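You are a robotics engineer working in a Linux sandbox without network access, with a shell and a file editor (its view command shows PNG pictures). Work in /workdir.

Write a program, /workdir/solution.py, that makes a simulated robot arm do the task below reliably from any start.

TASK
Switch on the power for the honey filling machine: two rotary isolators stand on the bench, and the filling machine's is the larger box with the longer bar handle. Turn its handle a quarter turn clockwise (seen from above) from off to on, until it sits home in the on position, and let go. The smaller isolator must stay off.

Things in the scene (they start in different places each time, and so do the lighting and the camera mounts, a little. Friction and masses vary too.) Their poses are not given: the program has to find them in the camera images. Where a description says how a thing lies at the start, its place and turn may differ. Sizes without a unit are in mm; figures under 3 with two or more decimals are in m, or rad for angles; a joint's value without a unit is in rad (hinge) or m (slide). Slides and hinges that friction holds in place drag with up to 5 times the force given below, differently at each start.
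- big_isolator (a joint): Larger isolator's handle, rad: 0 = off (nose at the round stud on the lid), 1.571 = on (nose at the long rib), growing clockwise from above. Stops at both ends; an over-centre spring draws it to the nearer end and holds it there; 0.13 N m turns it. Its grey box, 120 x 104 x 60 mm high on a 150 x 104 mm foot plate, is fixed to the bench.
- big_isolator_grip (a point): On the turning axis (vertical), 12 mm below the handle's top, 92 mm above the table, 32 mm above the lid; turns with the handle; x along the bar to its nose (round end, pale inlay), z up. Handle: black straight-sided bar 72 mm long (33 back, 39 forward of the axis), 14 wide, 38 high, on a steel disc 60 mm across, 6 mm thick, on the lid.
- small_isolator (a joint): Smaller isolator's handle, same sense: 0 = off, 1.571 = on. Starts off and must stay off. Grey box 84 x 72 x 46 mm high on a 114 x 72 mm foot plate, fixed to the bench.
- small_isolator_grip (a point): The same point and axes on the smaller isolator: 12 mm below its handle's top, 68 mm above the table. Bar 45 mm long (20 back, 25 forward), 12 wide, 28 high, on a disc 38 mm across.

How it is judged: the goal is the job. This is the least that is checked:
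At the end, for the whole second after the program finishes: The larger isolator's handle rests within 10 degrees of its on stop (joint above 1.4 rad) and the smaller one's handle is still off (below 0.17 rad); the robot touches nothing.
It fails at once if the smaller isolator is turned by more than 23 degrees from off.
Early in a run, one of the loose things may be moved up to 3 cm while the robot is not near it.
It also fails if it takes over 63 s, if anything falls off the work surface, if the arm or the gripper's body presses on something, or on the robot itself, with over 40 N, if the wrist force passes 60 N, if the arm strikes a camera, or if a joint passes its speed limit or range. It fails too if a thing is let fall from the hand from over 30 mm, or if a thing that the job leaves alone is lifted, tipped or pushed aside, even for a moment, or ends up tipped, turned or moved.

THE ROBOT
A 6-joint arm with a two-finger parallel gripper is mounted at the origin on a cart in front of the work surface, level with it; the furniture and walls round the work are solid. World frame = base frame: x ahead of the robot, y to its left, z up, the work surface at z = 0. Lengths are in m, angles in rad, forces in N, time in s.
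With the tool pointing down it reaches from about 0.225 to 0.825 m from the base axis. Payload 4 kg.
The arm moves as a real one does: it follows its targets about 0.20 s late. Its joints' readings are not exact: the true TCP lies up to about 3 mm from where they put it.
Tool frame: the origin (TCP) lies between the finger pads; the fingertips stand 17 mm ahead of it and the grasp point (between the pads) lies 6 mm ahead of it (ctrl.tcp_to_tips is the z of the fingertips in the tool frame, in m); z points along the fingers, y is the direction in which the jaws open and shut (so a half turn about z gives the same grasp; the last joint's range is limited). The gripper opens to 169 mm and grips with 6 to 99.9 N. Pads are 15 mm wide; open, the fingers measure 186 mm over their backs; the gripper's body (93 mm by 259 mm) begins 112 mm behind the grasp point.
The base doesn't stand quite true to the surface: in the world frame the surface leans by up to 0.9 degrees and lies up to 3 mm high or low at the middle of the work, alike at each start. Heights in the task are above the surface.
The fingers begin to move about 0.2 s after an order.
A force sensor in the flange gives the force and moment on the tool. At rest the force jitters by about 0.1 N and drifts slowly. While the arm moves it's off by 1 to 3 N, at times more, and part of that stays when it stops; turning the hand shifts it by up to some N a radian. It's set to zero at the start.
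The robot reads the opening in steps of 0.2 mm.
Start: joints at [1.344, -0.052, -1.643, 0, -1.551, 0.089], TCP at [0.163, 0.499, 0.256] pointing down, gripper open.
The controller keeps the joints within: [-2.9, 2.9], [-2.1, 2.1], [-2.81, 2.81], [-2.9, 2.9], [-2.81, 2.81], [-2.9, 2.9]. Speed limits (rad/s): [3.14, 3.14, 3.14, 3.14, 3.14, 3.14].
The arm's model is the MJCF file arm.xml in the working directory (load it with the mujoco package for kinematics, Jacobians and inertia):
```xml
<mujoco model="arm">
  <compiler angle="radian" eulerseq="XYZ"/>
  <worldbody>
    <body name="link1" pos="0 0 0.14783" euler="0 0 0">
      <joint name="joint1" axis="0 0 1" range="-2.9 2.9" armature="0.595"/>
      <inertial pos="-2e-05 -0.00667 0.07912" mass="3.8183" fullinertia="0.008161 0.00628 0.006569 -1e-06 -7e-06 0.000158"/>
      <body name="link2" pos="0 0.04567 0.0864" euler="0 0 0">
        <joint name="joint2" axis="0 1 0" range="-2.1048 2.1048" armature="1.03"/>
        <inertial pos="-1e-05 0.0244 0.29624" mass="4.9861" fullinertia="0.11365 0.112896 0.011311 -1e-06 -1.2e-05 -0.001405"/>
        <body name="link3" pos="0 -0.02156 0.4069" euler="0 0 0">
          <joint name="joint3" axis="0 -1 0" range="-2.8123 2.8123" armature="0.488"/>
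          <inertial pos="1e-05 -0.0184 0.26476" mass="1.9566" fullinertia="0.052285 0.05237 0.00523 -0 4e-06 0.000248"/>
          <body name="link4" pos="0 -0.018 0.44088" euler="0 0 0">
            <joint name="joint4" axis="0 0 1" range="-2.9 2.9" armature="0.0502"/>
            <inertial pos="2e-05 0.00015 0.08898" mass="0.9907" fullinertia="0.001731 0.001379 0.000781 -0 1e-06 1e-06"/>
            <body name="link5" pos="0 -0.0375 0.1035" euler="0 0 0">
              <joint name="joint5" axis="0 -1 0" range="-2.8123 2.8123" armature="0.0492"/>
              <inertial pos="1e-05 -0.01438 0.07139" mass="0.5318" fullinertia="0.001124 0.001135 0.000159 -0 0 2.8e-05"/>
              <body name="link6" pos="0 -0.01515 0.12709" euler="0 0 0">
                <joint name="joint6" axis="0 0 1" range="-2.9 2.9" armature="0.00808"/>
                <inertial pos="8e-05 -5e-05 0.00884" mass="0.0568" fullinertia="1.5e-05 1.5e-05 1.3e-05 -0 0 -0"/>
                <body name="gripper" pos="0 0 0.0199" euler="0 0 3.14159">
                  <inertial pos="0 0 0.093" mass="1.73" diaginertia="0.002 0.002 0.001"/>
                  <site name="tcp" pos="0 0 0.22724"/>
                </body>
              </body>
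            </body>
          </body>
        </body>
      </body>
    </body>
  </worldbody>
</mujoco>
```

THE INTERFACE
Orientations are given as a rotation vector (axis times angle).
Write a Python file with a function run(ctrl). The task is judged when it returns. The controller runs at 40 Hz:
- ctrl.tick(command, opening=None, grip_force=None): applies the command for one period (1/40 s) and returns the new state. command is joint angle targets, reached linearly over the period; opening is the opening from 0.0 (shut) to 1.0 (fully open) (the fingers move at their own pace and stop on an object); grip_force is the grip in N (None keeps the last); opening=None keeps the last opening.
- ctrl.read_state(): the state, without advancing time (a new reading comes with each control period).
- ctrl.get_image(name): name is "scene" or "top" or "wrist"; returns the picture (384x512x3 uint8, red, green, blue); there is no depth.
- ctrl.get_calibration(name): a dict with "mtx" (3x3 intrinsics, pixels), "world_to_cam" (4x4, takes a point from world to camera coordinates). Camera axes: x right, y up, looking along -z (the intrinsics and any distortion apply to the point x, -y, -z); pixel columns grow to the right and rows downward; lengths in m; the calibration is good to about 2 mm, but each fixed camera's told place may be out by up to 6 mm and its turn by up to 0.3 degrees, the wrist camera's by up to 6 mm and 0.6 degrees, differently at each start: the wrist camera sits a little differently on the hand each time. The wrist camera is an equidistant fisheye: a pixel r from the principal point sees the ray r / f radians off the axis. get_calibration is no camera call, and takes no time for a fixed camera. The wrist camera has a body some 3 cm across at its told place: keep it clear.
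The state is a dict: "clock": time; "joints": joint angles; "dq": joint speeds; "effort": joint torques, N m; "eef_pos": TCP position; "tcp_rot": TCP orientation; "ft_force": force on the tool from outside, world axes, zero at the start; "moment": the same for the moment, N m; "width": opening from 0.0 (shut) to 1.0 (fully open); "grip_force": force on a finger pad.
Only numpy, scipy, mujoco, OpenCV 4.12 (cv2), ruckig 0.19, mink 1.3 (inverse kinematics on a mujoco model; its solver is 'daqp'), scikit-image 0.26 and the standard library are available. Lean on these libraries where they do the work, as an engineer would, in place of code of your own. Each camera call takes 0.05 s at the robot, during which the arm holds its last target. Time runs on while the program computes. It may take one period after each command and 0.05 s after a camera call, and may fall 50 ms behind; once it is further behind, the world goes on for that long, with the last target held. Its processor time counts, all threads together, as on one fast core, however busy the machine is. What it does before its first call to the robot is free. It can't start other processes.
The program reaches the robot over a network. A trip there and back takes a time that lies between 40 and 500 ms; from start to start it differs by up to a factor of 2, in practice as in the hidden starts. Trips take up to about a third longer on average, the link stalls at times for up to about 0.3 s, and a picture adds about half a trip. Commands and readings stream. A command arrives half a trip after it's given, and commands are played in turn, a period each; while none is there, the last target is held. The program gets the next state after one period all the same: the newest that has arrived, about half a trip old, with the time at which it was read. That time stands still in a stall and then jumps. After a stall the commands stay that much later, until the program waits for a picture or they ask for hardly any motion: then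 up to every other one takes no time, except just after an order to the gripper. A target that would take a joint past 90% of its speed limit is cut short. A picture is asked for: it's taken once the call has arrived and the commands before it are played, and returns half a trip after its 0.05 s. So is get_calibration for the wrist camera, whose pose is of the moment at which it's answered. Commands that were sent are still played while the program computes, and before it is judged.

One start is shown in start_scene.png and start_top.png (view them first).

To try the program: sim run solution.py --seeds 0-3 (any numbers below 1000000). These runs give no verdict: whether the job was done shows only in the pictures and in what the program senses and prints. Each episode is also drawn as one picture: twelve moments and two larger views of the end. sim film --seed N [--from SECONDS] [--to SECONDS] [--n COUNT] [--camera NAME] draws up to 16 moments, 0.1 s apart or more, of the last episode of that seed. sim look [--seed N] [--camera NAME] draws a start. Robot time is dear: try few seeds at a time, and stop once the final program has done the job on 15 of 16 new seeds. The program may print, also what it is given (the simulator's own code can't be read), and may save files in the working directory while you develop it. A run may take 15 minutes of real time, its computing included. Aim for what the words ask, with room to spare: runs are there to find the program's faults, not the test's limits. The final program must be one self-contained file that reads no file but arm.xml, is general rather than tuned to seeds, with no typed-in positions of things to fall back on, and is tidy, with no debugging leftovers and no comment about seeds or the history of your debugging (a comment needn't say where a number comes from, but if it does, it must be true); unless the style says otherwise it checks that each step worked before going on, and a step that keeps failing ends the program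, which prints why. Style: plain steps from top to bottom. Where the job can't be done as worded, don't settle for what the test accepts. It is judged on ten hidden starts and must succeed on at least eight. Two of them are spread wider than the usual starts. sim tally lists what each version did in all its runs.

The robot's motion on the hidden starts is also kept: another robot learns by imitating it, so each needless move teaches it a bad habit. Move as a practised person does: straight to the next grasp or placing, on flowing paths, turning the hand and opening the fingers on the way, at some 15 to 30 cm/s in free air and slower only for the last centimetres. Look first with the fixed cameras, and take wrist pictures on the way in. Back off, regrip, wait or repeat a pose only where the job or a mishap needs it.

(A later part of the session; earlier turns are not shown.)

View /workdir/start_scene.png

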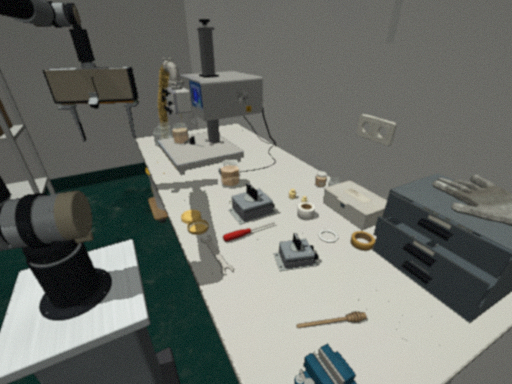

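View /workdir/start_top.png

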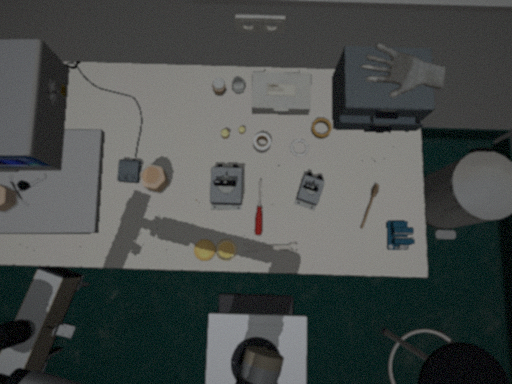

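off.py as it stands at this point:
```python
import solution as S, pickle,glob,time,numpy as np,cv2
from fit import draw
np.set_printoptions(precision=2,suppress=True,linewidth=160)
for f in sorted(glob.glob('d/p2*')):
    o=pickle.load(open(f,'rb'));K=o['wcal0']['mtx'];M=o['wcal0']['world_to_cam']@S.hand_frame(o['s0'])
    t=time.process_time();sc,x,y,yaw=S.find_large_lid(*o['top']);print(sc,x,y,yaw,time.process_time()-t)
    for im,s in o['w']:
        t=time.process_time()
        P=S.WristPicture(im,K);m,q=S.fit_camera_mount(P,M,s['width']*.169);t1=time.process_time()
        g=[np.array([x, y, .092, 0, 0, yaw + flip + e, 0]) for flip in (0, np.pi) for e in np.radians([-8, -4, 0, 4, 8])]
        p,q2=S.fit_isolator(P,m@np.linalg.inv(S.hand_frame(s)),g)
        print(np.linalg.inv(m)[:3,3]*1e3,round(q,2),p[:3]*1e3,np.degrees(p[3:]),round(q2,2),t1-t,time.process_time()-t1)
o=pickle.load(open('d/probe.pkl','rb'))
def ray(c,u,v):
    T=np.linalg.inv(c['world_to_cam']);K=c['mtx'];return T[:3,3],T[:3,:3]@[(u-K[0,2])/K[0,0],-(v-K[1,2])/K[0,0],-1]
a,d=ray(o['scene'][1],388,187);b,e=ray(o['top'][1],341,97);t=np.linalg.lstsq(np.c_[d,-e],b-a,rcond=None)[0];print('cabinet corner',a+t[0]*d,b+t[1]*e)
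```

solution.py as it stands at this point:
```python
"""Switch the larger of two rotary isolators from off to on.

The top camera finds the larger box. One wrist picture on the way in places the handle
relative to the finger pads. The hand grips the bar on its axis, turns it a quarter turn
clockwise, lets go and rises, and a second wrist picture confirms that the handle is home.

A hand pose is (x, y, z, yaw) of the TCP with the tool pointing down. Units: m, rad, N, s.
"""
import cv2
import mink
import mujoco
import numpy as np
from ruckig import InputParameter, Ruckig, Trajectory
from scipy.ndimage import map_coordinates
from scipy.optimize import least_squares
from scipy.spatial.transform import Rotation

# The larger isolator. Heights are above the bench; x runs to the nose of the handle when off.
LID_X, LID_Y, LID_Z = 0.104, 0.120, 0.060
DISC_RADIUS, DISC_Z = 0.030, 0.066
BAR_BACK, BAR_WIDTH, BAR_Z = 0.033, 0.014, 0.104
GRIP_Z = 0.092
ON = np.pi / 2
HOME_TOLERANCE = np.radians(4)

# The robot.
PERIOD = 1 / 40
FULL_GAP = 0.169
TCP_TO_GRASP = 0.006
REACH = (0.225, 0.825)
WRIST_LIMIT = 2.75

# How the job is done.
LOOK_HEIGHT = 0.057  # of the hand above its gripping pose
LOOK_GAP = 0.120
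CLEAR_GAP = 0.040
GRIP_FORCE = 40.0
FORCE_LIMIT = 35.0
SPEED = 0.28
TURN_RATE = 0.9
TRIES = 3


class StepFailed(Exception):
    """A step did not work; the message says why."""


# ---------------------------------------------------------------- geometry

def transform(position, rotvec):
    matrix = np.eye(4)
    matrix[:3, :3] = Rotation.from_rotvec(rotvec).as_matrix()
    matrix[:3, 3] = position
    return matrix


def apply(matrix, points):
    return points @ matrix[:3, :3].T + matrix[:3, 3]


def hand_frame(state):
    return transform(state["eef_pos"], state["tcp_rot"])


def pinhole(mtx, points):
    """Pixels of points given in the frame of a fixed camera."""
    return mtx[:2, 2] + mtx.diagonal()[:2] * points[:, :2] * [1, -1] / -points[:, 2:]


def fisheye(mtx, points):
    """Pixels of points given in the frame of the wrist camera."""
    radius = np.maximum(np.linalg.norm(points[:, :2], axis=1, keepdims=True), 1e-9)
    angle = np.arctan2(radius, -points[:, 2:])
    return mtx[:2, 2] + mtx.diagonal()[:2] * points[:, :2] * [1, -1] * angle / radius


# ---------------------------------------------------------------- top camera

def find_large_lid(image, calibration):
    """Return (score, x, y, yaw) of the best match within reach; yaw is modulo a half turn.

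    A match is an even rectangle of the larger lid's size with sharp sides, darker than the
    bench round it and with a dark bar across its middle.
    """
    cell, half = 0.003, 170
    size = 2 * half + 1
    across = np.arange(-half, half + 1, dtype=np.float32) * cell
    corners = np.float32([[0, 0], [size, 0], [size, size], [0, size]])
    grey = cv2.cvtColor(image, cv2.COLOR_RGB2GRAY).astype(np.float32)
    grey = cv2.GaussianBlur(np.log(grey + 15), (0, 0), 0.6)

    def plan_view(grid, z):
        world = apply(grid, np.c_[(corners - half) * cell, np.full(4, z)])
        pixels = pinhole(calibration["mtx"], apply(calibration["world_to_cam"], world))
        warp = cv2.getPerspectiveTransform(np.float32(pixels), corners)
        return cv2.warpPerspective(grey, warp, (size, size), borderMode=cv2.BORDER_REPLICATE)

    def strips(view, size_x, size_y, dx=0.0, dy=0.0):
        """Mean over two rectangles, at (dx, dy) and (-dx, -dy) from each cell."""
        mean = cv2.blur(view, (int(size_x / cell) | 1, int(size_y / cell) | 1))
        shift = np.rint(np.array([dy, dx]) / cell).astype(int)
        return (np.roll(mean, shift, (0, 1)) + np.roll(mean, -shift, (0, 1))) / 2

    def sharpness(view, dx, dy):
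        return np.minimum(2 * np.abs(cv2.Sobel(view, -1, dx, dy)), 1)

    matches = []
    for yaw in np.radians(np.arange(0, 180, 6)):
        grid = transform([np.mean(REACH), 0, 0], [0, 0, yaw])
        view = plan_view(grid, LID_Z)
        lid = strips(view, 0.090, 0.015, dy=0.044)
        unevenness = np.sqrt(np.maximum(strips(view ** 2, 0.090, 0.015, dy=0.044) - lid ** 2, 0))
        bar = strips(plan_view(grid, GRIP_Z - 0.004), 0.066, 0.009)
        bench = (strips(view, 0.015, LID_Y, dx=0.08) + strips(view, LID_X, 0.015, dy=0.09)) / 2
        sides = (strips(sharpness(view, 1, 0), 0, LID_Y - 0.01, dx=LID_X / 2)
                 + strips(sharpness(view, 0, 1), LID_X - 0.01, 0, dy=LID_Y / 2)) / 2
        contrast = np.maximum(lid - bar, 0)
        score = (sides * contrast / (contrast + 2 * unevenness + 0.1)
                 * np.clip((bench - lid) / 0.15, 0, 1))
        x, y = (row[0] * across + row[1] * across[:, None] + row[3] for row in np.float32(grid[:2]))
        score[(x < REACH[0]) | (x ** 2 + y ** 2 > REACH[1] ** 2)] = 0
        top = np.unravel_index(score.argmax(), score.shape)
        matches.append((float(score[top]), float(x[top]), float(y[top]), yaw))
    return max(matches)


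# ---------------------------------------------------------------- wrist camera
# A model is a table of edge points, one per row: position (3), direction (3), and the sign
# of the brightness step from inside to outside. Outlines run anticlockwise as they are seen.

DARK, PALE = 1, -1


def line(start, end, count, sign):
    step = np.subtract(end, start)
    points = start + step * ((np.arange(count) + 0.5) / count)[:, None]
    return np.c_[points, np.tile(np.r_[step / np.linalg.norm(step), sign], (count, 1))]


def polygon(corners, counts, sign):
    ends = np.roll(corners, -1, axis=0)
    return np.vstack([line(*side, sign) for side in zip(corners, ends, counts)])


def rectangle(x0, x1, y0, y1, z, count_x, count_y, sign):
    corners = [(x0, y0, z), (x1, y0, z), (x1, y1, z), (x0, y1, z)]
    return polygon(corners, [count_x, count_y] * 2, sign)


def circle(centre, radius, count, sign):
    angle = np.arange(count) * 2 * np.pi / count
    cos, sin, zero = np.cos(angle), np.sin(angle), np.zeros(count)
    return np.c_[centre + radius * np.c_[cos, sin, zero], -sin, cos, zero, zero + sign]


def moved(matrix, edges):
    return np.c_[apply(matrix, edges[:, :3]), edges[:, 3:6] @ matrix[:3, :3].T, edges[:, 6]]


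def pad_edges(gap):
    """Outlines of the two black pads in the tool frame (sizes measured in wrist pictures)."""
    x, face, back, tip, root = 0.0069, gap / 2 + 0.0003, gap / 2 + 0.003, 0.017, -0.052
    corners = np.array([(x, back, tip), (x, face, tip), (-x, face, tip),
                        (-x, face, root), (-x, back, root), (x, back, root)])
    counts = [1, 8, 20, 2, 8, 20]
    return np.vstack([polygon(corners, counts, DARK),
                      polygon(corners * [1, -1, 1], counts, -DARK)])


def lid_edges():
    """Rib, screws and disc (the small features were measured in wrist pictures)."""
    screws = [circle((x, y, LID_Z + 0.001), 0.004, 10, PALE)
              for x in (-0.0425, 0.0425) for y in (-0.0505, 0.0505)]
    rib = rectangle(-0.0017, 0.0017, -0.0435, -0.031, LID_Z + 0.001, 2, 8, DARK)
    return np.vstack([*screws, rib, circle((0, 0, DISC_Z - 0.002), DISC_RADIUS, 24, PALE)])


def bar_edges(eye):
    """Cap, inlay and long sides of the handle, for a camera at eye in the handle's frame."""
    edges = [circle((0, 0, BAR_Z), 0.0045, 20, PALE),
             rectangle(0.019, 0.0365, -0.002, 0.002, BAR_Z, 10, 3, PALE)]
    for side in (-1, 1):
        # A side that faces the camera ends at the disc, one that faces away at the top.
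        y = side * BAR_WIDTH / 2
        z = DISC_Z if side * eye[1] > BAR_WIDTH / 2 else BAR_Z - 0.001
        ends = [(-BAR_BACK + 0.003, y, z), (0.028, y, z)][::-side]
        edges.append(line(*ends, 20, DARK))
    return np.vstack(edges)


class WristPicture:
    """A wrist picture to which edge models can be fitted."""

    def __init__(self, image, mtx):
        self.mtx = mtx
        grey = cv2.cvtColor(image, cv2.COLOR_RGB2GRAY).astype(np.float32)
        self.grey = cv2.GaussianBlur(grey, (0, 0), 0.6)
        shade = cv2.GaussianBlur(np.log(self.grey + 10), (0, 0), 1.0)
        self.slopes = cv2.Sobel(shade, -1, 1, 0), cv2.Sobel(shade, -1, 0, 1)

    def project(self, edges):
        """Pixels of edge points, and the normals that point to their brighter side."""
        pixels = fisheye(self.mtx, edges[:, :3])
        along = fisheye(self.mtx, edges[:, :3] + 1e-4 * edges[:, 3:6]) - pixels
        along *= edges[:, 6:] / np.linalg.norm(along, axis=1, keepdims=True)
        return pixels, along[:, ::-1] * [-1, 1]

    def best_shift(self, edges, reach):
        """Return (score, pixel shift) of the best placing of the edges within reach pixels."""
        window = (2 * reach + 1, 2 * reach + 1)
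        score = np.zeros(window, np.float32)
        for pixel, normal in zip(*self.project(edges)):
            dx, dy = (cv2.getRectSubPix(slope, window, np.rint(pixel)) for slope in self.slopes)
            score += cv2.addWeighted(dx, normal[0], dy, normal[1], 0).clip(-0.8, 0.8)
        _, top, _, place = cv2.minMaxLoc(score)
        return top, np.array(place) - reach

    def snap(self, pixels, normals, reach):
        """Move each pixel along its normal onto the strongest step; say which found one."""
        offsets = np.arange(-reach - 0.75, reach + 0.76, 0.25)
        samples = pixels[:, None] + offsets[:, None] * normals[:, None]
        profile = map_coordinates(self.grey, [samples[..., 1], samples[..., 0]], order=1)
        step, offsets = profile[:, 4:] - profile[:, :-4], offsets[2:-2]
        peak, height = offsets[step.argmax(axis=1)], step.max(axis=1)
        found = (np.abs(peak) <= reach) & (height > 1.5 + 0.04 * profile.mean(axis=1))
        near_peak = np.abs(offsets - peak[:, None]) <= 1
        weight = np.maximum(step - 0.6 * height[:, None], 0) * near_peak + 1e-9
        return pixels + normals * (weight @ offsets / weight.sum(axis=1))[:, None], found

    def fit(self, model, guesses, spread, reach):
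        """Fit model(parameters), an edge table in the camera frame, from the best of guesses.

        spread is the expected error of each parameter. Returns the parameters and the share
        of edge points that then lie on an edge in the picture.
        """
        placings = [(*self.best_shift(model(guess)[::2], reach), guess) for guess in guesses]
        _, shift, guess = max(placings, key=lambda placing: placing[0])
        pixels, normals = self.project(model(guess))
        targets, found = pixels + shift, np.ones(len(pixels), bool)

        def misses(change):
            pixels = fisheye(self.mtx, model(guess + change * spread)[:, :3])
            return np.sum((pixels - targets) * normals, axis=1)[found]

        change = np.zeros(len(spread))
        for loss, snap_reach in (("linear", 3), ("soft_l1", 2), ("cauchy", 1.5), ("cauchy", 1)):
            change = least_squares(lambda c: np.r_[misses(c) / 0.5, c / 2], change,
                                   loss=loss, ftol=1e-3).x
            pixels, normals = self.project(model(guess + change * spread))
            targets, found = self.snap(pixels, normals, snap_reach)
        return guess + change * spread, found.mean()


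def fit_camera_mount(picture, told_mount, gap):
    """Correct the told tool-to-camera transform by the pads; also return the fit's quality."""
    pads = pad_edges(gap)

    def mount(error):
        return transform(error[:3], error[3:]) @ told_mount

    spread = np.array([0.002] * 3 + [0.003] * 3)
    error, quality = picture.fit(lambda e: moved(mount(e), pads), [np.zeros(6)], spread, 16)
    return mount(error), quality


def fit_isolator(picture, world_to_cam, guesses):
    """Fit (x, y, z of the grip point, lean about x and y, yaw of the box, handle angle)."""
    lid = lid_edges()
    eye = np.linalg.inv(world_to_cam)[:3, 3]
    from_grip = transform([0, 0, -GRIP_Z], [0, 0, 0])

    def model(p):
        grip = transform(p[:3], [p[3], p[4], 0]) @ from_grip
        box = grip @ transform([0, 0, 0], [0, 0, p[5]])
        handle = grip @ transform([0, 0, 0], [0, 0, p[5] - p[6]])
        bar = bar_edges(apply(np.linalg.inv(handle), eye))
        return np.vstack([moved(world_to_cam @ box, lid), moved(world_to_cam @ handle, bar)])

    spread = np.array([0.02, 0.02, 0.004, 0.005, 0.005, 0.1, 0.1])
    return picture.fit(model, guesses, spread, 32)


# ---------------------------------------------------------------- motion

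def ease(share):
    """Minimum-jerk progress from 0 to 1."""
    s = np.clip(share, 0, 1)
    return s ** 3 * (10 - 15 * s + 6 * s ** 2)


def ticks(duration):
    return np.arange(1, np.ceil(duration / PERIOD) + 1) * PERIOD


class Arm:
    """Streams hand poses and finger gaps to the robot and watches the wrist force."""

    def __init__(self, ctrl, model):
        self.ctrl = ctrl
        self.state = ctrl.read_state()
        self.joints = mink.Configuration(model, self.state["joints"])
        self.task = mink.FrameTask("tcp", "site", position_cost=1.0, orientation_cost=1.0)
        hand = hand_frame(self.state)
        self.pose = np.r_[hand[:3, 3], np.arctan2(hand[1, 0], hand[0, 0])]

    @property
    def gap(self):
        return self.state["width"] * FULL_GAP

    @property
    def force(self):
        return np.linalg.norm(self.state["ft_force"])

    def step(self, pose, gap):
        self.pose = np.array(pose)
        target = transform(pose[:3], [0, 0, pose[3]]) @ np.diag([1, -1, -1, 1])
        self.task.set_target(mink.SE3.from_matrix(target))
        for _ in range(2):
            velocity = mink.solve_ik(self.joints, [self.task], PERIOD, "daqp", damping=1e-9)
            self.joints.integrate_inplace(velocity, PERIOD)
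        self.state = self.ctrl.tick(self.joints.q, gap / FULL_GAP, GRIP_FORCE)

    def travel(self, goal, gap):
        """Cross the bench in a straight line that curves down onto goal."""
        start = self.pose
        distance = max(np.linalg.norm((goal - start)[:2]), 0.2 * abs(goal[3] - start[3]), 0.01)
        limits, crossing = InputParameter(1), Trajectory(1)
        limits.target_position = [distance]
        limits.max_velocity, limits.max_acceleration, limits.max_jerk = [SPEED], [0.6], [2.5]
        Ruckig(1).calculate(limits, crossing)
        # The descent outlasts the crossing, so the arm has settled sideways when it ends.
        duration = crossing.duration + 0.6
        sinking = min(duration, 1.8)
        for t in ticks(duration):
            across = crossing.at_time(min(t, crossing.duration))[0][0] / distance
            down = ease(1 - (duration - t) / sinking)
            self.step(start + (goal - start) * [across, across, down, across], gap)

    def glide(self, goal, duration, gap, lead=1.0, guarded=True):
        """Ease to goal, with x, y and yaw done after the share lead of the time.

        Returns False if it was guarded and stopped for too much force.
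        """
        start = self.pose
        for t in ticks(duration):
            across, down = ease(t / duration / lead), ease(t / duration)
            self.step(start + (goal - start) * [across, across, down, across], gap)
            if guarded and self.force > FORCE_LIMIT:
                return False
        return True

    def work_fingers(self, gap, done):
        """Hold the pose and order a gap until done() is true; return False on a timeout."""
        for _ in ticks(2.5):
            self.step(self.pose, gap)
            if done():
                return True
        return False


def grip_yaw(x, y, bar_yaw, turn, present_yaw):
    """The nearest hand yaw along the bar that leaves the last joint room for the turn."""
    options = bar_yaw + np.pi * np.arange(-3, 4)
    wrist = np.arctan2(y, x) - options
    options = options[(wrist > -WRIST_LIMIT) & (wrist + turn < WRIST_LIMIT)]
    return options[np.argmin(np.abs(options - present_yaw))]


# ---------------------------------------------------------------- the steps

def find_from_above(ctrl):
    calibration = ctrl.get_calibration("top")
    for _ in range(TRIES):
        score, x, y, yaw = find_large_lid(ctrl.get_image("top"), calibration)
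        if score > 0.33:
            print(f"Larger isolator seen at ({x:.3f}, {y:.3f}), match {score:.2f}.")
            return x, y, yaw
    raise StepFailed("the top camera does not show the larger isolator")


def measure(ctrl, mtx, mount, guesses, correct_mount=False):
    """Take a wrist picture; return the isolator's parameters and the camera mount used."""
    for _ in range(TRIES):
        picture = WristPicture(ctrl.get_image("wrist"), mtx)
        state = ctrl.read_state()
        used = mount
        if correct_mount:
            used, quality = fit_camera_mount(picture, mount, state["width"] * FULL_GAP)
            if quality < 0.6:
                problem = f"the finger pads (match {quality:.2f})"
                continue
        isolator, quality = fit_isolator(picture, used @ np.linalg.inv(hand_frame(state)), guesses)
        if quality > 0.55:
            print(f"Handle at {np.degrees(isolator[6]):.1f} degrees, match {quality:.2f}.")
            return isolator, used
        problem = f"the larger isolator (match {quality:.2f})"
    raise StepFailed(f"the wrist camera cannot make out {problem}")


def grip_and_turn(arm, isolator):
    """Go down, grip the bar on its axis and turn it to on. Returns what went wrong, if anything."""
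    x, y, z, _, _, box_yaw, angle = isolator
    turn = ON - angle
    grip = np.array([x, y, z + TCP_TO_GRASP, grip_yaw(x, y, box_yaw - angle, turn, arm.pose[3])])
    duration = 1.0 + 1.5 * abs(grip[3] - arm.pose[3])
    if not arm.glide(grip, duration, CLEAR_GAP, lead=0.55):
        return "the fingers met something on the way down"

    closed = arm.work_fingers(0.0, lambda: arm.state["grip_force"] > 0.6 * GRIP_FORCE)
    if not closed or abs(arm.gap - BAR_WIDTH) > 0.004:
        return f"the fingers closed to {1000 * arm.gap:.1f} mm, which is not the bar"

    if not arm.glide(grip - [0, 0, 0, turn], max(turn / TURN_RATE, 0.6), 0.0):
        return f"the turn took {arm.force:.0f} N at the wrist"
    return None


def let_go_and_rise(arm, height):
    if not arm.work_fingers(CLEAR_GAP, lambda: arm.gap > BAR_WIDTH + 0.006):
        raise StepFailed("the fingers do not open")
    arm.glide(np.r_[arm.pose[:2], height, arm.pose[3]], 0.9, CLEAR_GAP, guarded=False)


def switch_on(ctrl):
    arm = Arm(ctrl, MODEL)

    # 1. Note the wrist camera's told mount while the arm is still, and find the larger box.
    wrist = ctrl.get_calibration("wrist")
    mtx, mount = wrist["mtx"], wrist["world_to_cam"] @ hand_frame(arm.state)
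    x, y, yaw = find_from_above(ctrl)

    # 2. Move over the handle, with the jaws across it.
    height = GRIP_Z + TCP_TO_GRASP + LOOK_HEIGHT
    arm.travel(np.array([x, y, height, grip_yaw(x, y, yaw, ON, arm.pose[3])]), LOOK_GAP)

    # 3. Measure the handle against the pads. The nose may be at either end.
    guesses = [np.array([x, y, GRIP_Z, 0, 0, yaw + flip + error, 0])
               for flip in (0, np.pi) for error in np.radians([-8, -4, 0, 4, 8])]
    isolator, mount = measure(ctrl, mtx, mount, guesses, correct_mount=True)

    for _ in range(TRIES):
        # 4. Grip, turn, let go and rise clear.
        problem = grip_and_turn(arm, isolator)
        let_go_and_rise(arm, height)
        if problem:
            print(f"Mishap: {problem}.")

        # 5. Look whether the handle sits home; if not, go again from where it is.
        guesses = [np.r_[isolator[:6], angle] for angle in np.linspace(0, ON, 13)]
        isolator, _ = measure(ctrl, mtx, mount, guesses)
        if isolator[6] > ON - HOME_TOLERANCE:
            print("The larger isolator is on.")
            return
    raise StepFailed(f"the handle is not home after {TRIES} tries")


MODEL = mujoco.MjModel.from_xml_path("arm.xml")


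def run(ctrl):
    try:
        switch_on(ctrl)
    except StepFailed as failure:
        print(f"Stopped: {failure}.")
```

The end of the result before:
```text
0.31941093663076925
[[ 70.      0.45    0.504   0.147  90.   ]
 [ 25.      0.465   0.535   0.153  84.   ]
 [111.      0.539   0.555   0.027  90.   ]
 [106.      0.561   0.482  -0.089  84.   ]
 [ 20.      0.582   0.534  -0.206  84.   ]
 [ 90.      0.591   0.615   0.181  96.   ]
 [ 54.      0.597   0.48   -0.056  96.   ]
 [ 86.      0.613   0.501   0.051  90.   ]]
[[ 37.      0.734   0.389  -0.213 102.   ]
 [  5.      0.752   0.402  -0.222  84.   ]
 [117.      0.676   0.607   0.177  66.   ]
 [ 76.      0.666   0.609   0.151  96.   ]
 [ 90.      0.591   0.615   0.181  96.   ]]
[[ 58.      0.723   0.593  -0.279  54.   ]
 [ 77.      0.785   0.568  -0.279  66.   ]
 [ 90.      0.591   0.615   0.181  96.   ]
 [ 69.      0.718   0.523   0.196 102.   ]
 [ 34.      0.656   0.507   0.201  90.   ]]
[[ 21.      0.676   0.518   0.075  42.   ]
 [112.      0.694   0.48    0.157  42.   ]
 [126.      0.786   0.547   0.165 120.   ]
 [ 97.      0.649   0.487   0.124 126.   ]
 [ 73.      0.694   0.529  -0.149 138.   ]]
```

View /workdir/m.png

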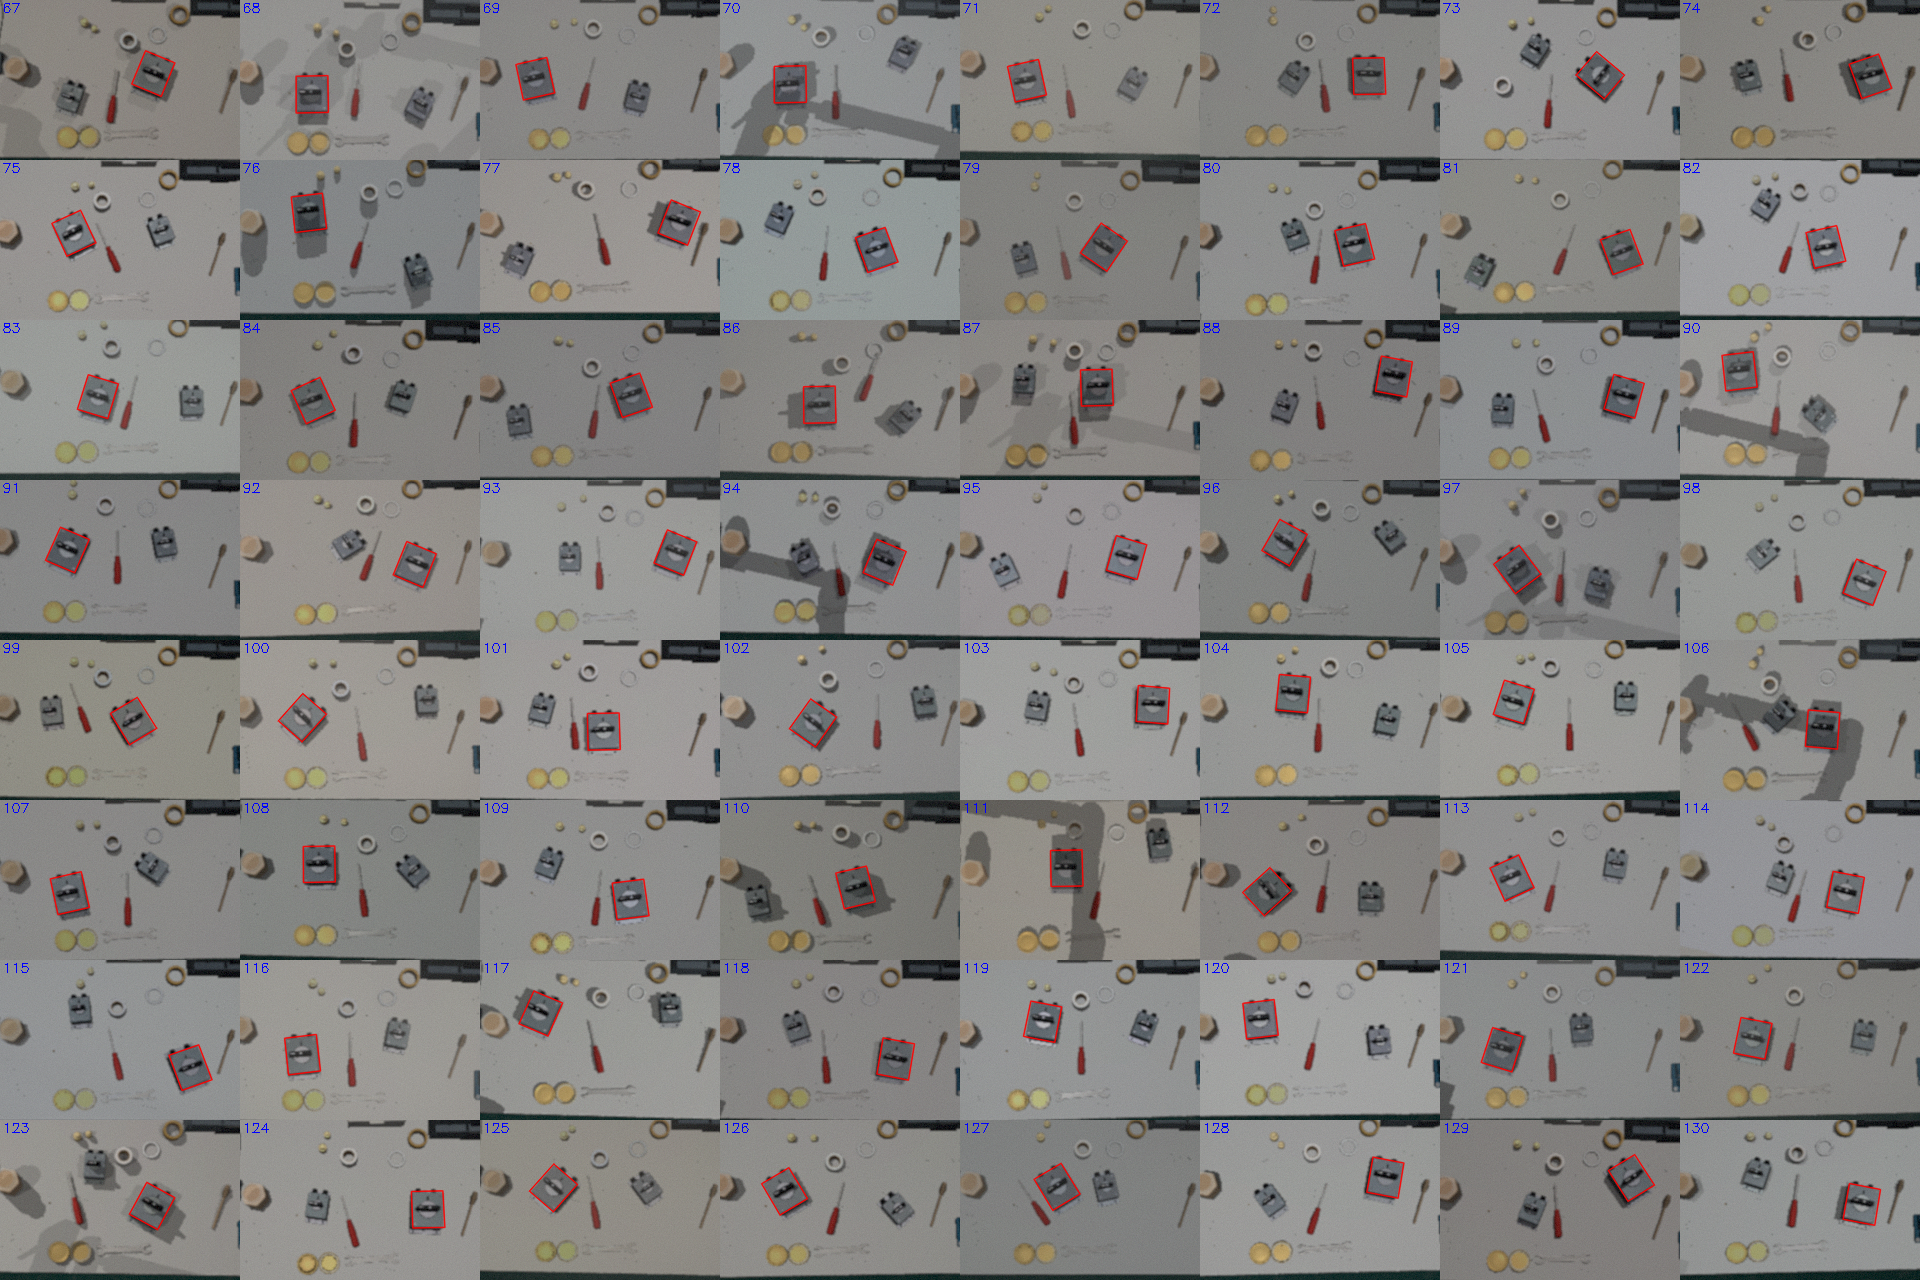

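```bash
cd /workdir; cat solution.py wrap.txt > dev.py; for s in 70 73 58 21 106; do sim run dev.py --seeds $s; done
cat > ov.py <<'E'
import pickle,glob,numpy as np,cv2,solution as S
rows=[];K=pickle.load(open('d/probe.pkl','rb'))['wrist'][1]['mtx']
for f in sorted(glob.glob('d/r_*')):
    o=pickle.load(open(f,'rb'));r=[]
    for (n,im,s),((p,q),W) in zip([i for i in o['im'] if i[0]=='wrist'],o['fits']):
        g=S.transform(p[:3],[p[3],p[4],0])@S.transform([0,0,-.092],[0,0,0]);b=g@S.transform([0]*3,[0,0,p[5]]);h=g@S.transform([0]*3,[0,0,p[5]-p[6]])
        E=np.vstack([S.moved(W@b,S.lid_edges()),S.moved(W@h,S.bar_edges(np.linalg.inv(W@h)[:3,3]))])
        big=cv2.resize(im[...,::-1],None,fx=2.5,fy=2.5,interpolation=cv2.INTER_CUBIC)
        for u in S.fisheye(K,E[:,:3]):cv2.circle(big,tuple(((u+.5)*2.5).astype(int).tolist()),0,(0,255,0),-1)
        r.append(big[290:710,350:830])
    rows.append(np.hstack(r[:2]))
    L=[s for _,_,s in o['log'] if s['grip_force']>30];d=np.array([s['eef_pos'][:2]-o['fits'][0][0][0][:2] for s in L])*1e3
    print(f,'max deflection',abs(d).max(0).round(1),'max Mz',max(abs(s['moment'][2]) for s in L).round(2))
cv2.imwrite('m.png',np.vstack([np.hstack(rows[i:i+2]) for i in range(0,len(rows)-1,2)]))
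E
python ov.py
```

View /workdir/m.png

```text
seed 70: ran (12.52 s, 0.34 s of it while the program computed)
  peaks (forces smoothed over 0.04 s; joint_speed as a share of its limit): {'wrist_N': 4.41, 'joint_speed': 0.52}
  printed:
    Larger isolator seen at (0.519, 0.138), match 0.43.
    [515.3 128.2  88.4] [-0.1  1.3 94.6  0.4]
    Handle at 0.4 degrees, match 0.89.
    [513.9 129.8  95.4] [ 0.   0.8 94.6 89.4]
    Handle at 89.4 degrees, match 0.82.
    The larger isolator is on.
seed 70 drawn, picture: /workdir/pics/film_5_70.png
1 run
seed 73: ran (18.14 s, 0.28 s of it while the program computed)
  peaks (forces smoothed over 0.04 s; joint_speed as a share of its limit): {'wrist_N': 7.14, 'joint_speed': 0.59}
  printed:
    Larger isolator seen at (0.564, -0.176), match 0.70.
    [ 563.9 -173.    88.1] [-1.000e-01  1.500e+00  1.409e+02 -1.000e-01]
    Handle at -0.1 degrees, match 0.95.
    [ 563.9 -170.9   95.3] [ -0.8   0.8 140.8  90.2]
    Handle at 90.2 degrees, match 0.74.
    The larger isolator is on.
seed 73 drawn, picture: /workdir/pics/film_6_73.png
1 run
seed 58: ran (13.07 s, 0.29 s of it while the program computed)
  peaks (forces smoothed over 0.04 s; joint_speed as a share of its limit): {'wrist_N': 4.75, 'joint_speed': 0.52}
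  printed:
    Larger isolator seen at (0.623, -0.309), match 0.74.
    [ 615.8 -305.2   87.9] [ 0.7  1.2 52.9 -0.1]
    Handle at -0.1 degrees, match 0.73.
    [ 616.2 -301.8   89.7] [-1.3 -0.9 52.6 89.8]
    Handle at 89.8 degrees, match 0.71.
    The larger isolator is on.
seed 58 drawn, picture: /workdir/pics/film_7_58.png
1 run
seed 21: ran (11.6 s, 0.36 s of it while the program computed)
  peaks (forces smoothed over 0.04 s; joint_speed as a share of its limit): {'wrist_N': 7.93, 'joint_speed': 0.52}
  printed:
    Larger isolator seen at (0.562, 0.072), match 0.69.
    [551.4  63.2  87.9] [ 0.1  0.8 46.4 -0.1]
    Handle at -0.1 degrees, match 0.83.
    [551.7  66.   90.5] [-1.9 -0.6 46.3 90.1]
    Handle at 90.1 degrees, match 0.73.
    The larger isolator is on.
seed 21 drawn, picture: /workdir/pics/film_8_21.png
1 run
seed 106: ran (12.88 s, 0.28 s of it while the program computed)
  peaks (forces smoothed over 0.04 s; joint_speed as a share of its limit): {'wrist_N': 5.43, 'joint_speed': 0.52}
  printed:
    Larger isolator seen at (0.519, -0.114), match 0.59.
    [ 524.2 -112.2   86.8] [ 0.5  0.5 85.   0.2]
    Handle at 0.2 degrees, match 0.72.
    [ 522.4 -109.    90.9] [-0.6 -1.5 85.1 89.9]
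    Handle at 89.9 degrees, match 0.64.
    The larger isolator is on.
seed 106 drawn, picture: /workdir/pics/film_9_106.png
1 run
d/r_0.515_0.128.pkl max deflection [1.1 1.4] max Mz 0.25
d/r_0.524_-0.112.pkl max deflection [1.  1.5] max Mz 0.26
d/r_0.545_-0.251.pkl max deflection [0.6 1.1] max Mz 0.16
d/r_0.551_0.063.pkl max deflection [0.3 2.1] max Mz 0.26
d/r_0.564_-0.173.pkl max deflection [0.8 0.8] max Mz 0.32
d/r_0.616_-0.305.pkl max deflection [0.8 1.6] max Mz 0.27
```

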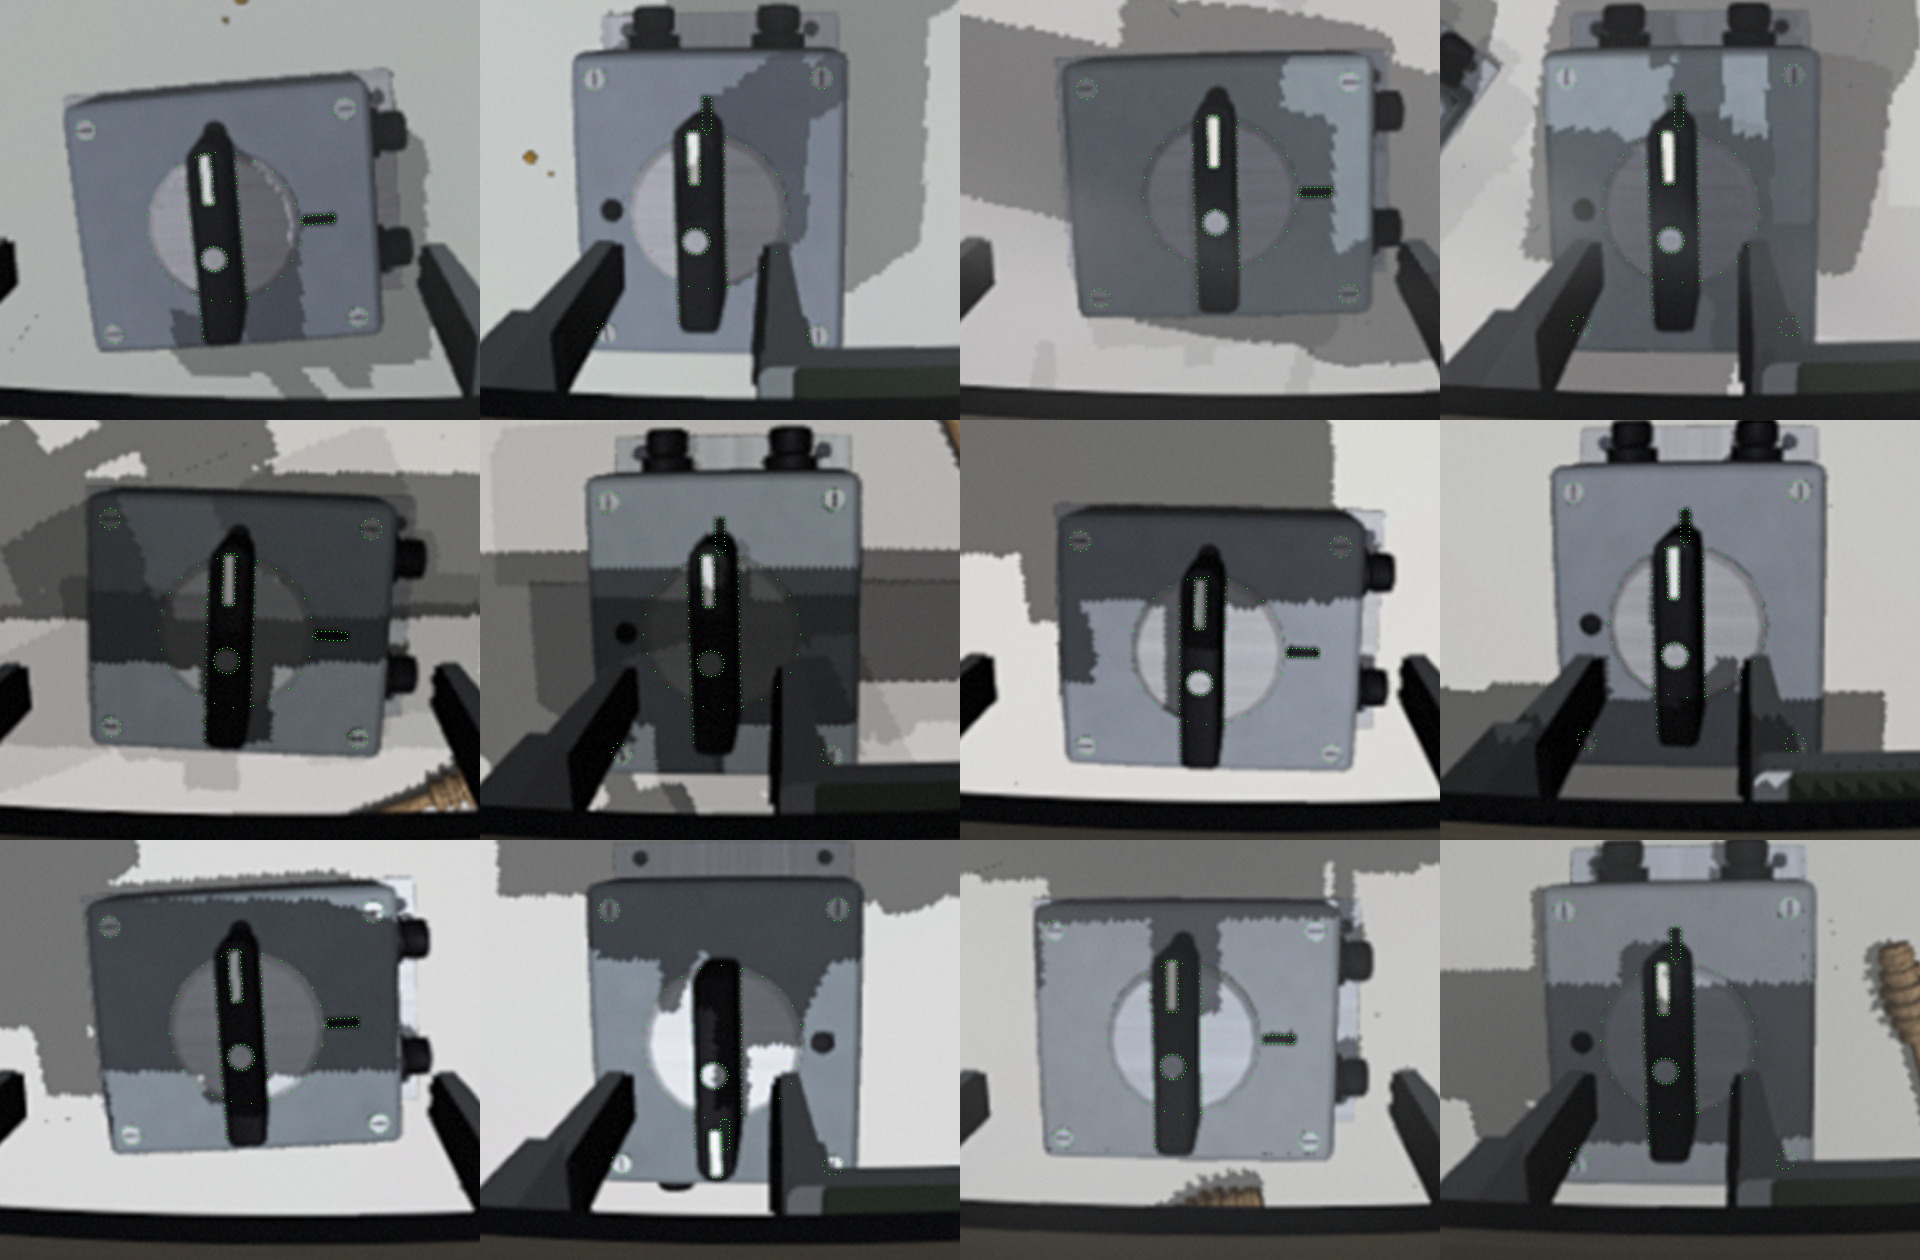

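```bash
cd /workdir; cat > an.py <<'E'
import pickle,glob,numpy as np,cv2,solution as S
np.set_printoptions(precision=2,suppress=True)
K=pickle.load(open('d/probe.pkl','rb'))['wrist'][1]['mtx']
for f in sorted(glob.glob('d/r_*')):
    o=pickle.load(open(f,'rb'));p=o['fits'][0][0][0]
    L=[s for _,_,s in o['log'] if s['grip_force']>30]
    R0=S.hand_frame(L[0])[:2,:2];A=[];b=[]
    for s in L:
        y=S.hand_frame(s)[:2,1];A.append(y@R0);b.append(y@(s['eef_pos'][:2]-p[:2])*1e3)
    print(f,'axis in the first tool frame',np.linalg.lstsq(np.array(A),np.array(b),rcond=None)[0],end=' false:')
    P=S.WristPicture(o['im'][1][1],K);W=o['fits'][0][1]
    for d in ((.06,0),(0,.06),(-.1,.1),(.04,.04)):
        print(round(S.fit_isolator(P,W,[np.r_[p[:2]+d,.092,0,0,p[5]+k,0] for k in (0,np.pi)])[1],2),end=' ')
    print()
E
python an.py; python -c "
import cv2,numpy as np,pickle
o=pickle.load(open('d/probe.pkl','rb'))
a=o['scene'][0][160:330,342:512,::-1];b=o['top'][0][0:170,290:460,::-1]
cv2.imwrite('m.png',cv2.resize(cv2.convertScaleAbs(np.hstack([a,b]),alpha=2),None,fx=5,fy=5,interpolation=cv2.INTER_CUBIC))"; sim film --seed 58 --from 7 --to 10.5 --n 6 --camera scene
```

View /workdir/m.png

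```text
d/r_0.515_0.128.pkl axis in the first tool frame [1.49 0.79] false:0.2 0.22 0.12 0.23 
d/r_0.524_-0.112.pkl axis in the first tool frame [1.48 0.83] false:0.2 0.23 0.2 0.22 
d/r_0.545_-0.251.pkl axis in the first tool frame [1.12 0.77] false:0.26 0.24 0.19 0.3 
d/r_0.551_0.063.pkl axis in the first tool frame [1.6  0.43] false:0.21 0.25 0.13 0.31 
d/r_0.564_-0.173.pkl axis in the first tool frame [-0.97 -0.84] false:0.19 0.22 0.09 0.15 
d/r_0.616_-0.305.pkl axis in the first tool frame [1.46 0.98] false:0.22 0.21 0.07 0.26 
picture: /workdir/pics/part_0_58.png
```

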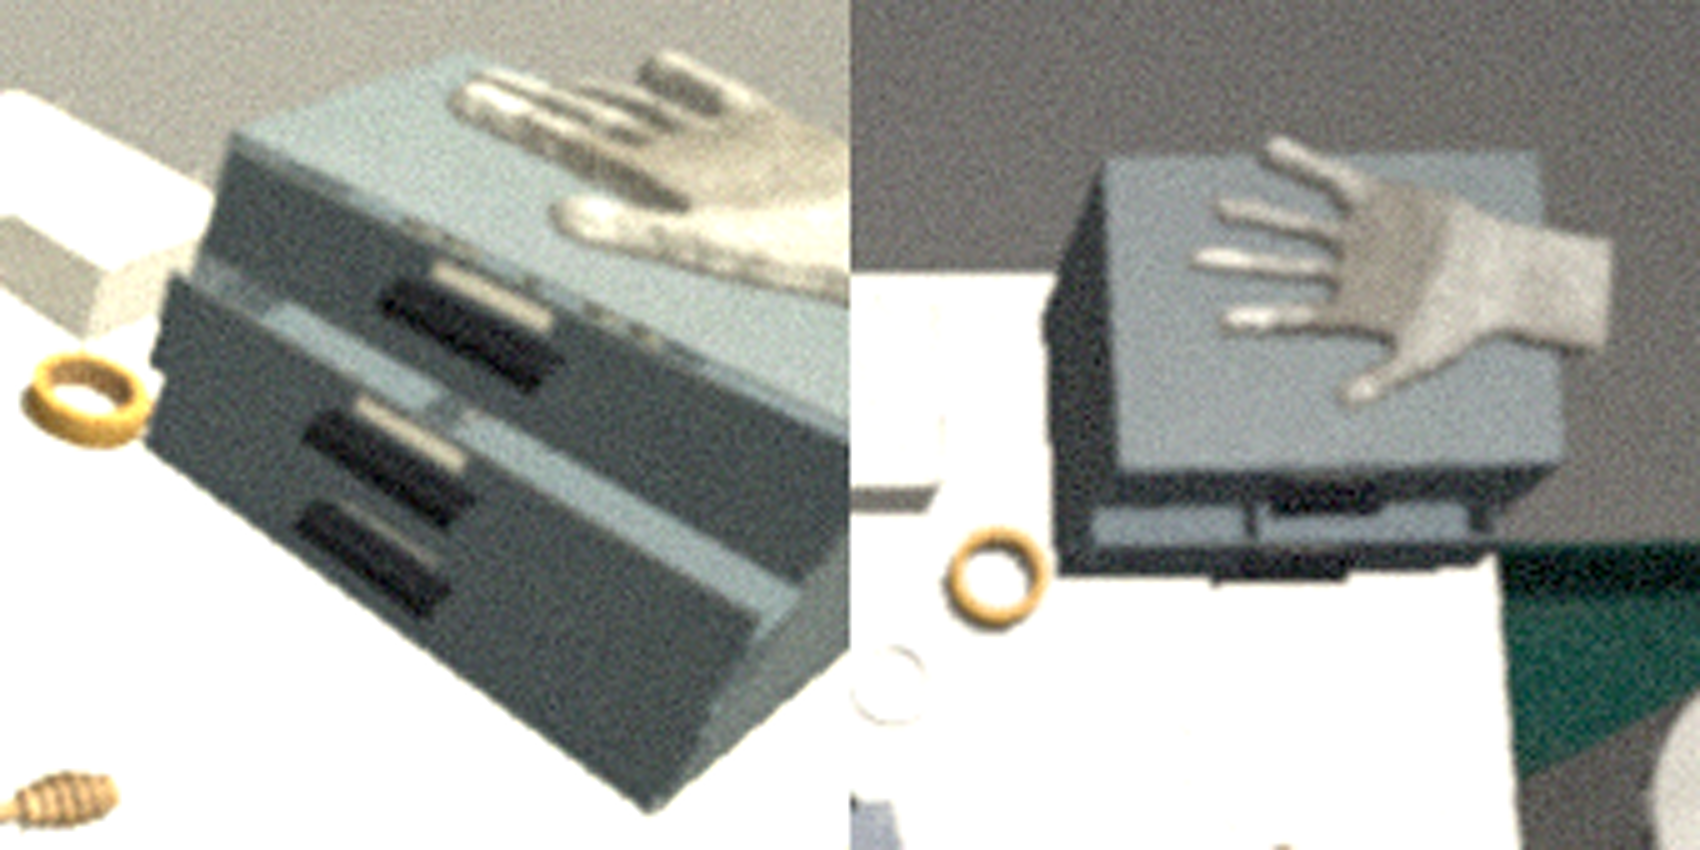

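```bash
cd /workdir; python - <<'E'
import pickle,numpy as np
o=pickle.load(open('d/probe.pkl','rb'))
def ray(c,u,v):
    T=np.linalg.inv(c['world_to_cam']);K=c['mtx'];return T[:3,3],T[:3,:3]@[(u-K[0,2])/K[0,0],-(v-K[1,2])/K[0,0],-1]
a,d=ray(o['scene'][1],388.6,186.2);b,e=ray(o['top'][1],343.6,93.6);t=np.linalg.lstsq(np.c_[d,-e],b-a,rcond=None)[0];print('cabinet corner',a+t[0]*d,b+t[1]*e)
s=open('solution.py').read()
def rep(a,b):
    global s
    assert s.count(a)==1,a
    s=s.replace(a,b)
a=s.index("def grip_yaw");b=s.index("# ---------------------------------------------------------------- the steps")
s=s[:a].rstrip()+'''

    def yaw_along(self, x, y, bar_yaw, turn, spare):
        """The nearest hand yaw along a bar at (x, y) that leaves the last joint room to turn."""
        options = bar_yaw + np.pi * np.arange(-3, 4)
        swing = np.arctan2(y, x) - np.arctan2(self.pose[1], self.pose[0])
        wrist = self.joints.q[5] + swing - (options - self.pose[3])
        options = options[(wrist > spare - WRIST_LIMIT) & (wrist + turn < WRIST_LIMIT - spare)]
        return options[np.argmin(np.abs(options - self.pose[3]))]


'''+s[b:]
rep("WRIST_LIMIT = 2.75","WRIST_LIMIT = 2.9")
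rep('''    grip = np.array([x, y, z + TCP_TO_GRASP, grip_yaw(x, y, box_yaw - angle, turn, arm.pose[3])])
''','''    yaw = arm.yaw_along(x, y, box_yaw - angle, turn, spare=0.04)
    grip = np.array([x, y, z + TCP_ABOVE_GRIP, yaw])
''')
rep("abs(grip[3] - arm.pose[3])","abs(yaw - arm.pose[3])")
rep('''    # 2. Move over the handle, with the jaws across it.
    height = GRIP_Z + TCP_TO_GRASP + LOOK_HEIGHT
    arm.travel(np.array([x, y, height, grip_yaw(x, y, yaw, ON, arm.pose[3])]), LOOK_GAP)
''','''    # 2. Move over the handle, jaws across it, with wrist range to spare for a correction.
    arm.travel(np.array([x, y, LOOK_Z, arm.yaw_along(x, y, yaw, ON, spare=0.2)]), LOOK_GAP)
''')
rep("TCP_TO_GRASP = 0.006\n","")
rep("LOOK_HEIGHT = 0.057  # of the hand above its gripping pose\n","LOOK_Z = 0.155\nTCP_ABOVE_GRIP = 0.013  # a shallow grip keeps the gripper's body high over the bench\n")
rep("let_go_and_rise(arm, height):","let_go_and_rise(arm):")
rep("let_go_and_rise(arm, height)","let_go_and_rise(arm)")
rep("arm.pose[:2], height,","arm.pose[:2], LOOK_Z,")
rep("quality > 0.55","quality > 0.48")
rep('''    return np.vstack([polygon(corners, counts, DARK),
                      polygon(corners * [1, -1, 1], counts, -DARK)])''','''    return np.vstack([polygon(corners + PAD_OFFSET, counts, DARK),
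                      polygon(corners * [1, -1, 1] + PAD_OFFSET, counts, -DARK)])''')
rep("WRIST_LIMIT = 2.9\n","""WRIST_LIMIT = 2.9
# Where the pads seem to be in the tool frame, measured by how a gripped handle pulls the hand.
PAD_OFFSET = np.array([0.0013, 0.0007, 0.0])
""")
rep('''MODEL = mujoco.MjModel.from_xml_path("arm.xml")


''','')
rep('Arm(ctrl, MODEL)','Arm(ctrl, mujoco.MjModel.from_xml_path("arm.xml"))')
open('solution.py','w').write(s)
E
rm d/r_*; cat solution.py wrap.txt > dev.py; for s in 73 58; do sim run dev.py --seeds $s; done; python an.py
# mishap drill: the first turn stops short, so the retry path is exercised
sed 's/^def run(ctrl):\n    c=/XX/' dev.py > dev2.py; cat >> dev2.py <<'E'
_g=Arm.glide;_n=[0]
def _glide(self,goal,duration,gap,**k):
    if gap==0.0 and not _n[0]:
        _n[0]=1;goal=goal+[0,0,0,1.1]
    return _g(self,goal,duration,gap,**k)
Arm.glide=_glide
E
sim run dev2.py --seeds 37
```

```text
cabinet corner [ 0.79034589 -0.24738226  0.2116075 ] [ 0.78267297 -0.23912433  0.20671629]
seed 73: ran (13.55 s, 0.24 s of it while the program computed)
  peaks (forces smoothed over 0.04 s; joint_speed as a share of its limit): {'wrist_N': 3.28, 'joint_speed': 0.52}
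  printed:
    Larger isolator seen at (0.564, -0.176), match 0.70.
    [ 563.4 -171.6   88.2] [-1.000e-01  1.500e+00  1.409e+02 -1.000e-01]
    Handle at -0.1 degrees, match 0.95.
    [ 562.3 -171.8   90.8] [  1.6  -0.  140.8  89.9]
    Handle at 89.9 degrees, match 0.78.
    The larger isolator is on.
seed 73 drawn, picture: /workdir/pics/film_10_73.png
1 run
seed 58: ran (13.08 s, 0.3 s of it while the program computed)
  peaks (forces smoothed over 0.04 s; joint_speed as a share of its limit): {'wrist_N': 3.34, 'joint_speed': 0.52}
  printed:
    Larger isolator seen at (0.623, -0.309), match 0.74.
    [ 617.3 -304.5   88. ] [ 0.8  1.2 52.9 -0.1]
    Handle at -0.1 degrees, match 0.73.
    [ 616.6 -303.4   88.5] [-1.7 -1.1 52.8 90.1]
    Handle at 90.1 degrees, match 0.70.
    The larger isolator is on.
seed 58 drawn, picture: /workdir/pics/film_11_58.png
1 run
d/r_0.563_-0.172.pkl axis in the first tool frame [-0.26  0.18] false:0.19 0.22 0.09 0.15 
d/r_0.617_-0.305.pkl axis in the first tool frame [0.09 0.3 ] false:0.22 0.21 0.07 0.25 
seed 37: ran (17.91 s, 0.45 s of it while the program computed)
  peaks (forces smoothed over 0.04 s; joint_speed as a share of its limit): {'wrist_N': 5.65, 'joint_speed': 0.5}
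  printed:
    Larger isolator seen at (0.433, -0.213), match 0.73.
    [ 427.  -211.7   86.9] [  3.5   2.3 102.5  -3.8]
    Handle at -3.8 degrees, match 0.66.
    [ 426.4 -211.7   91.8] [  3.6   0.3 103.6  28.1]
    Handle at 28.1 degrees, match 0.69.
    [ 426.2 -211.4   90.9] [  1.1  -2.3 106.   89.7]
    Handle at 89.7 degrees, match 0.67.
    The larger isolator is on.
seed 37 drawn, picture: /workdir/pics/film_12_37.png
1 run
```

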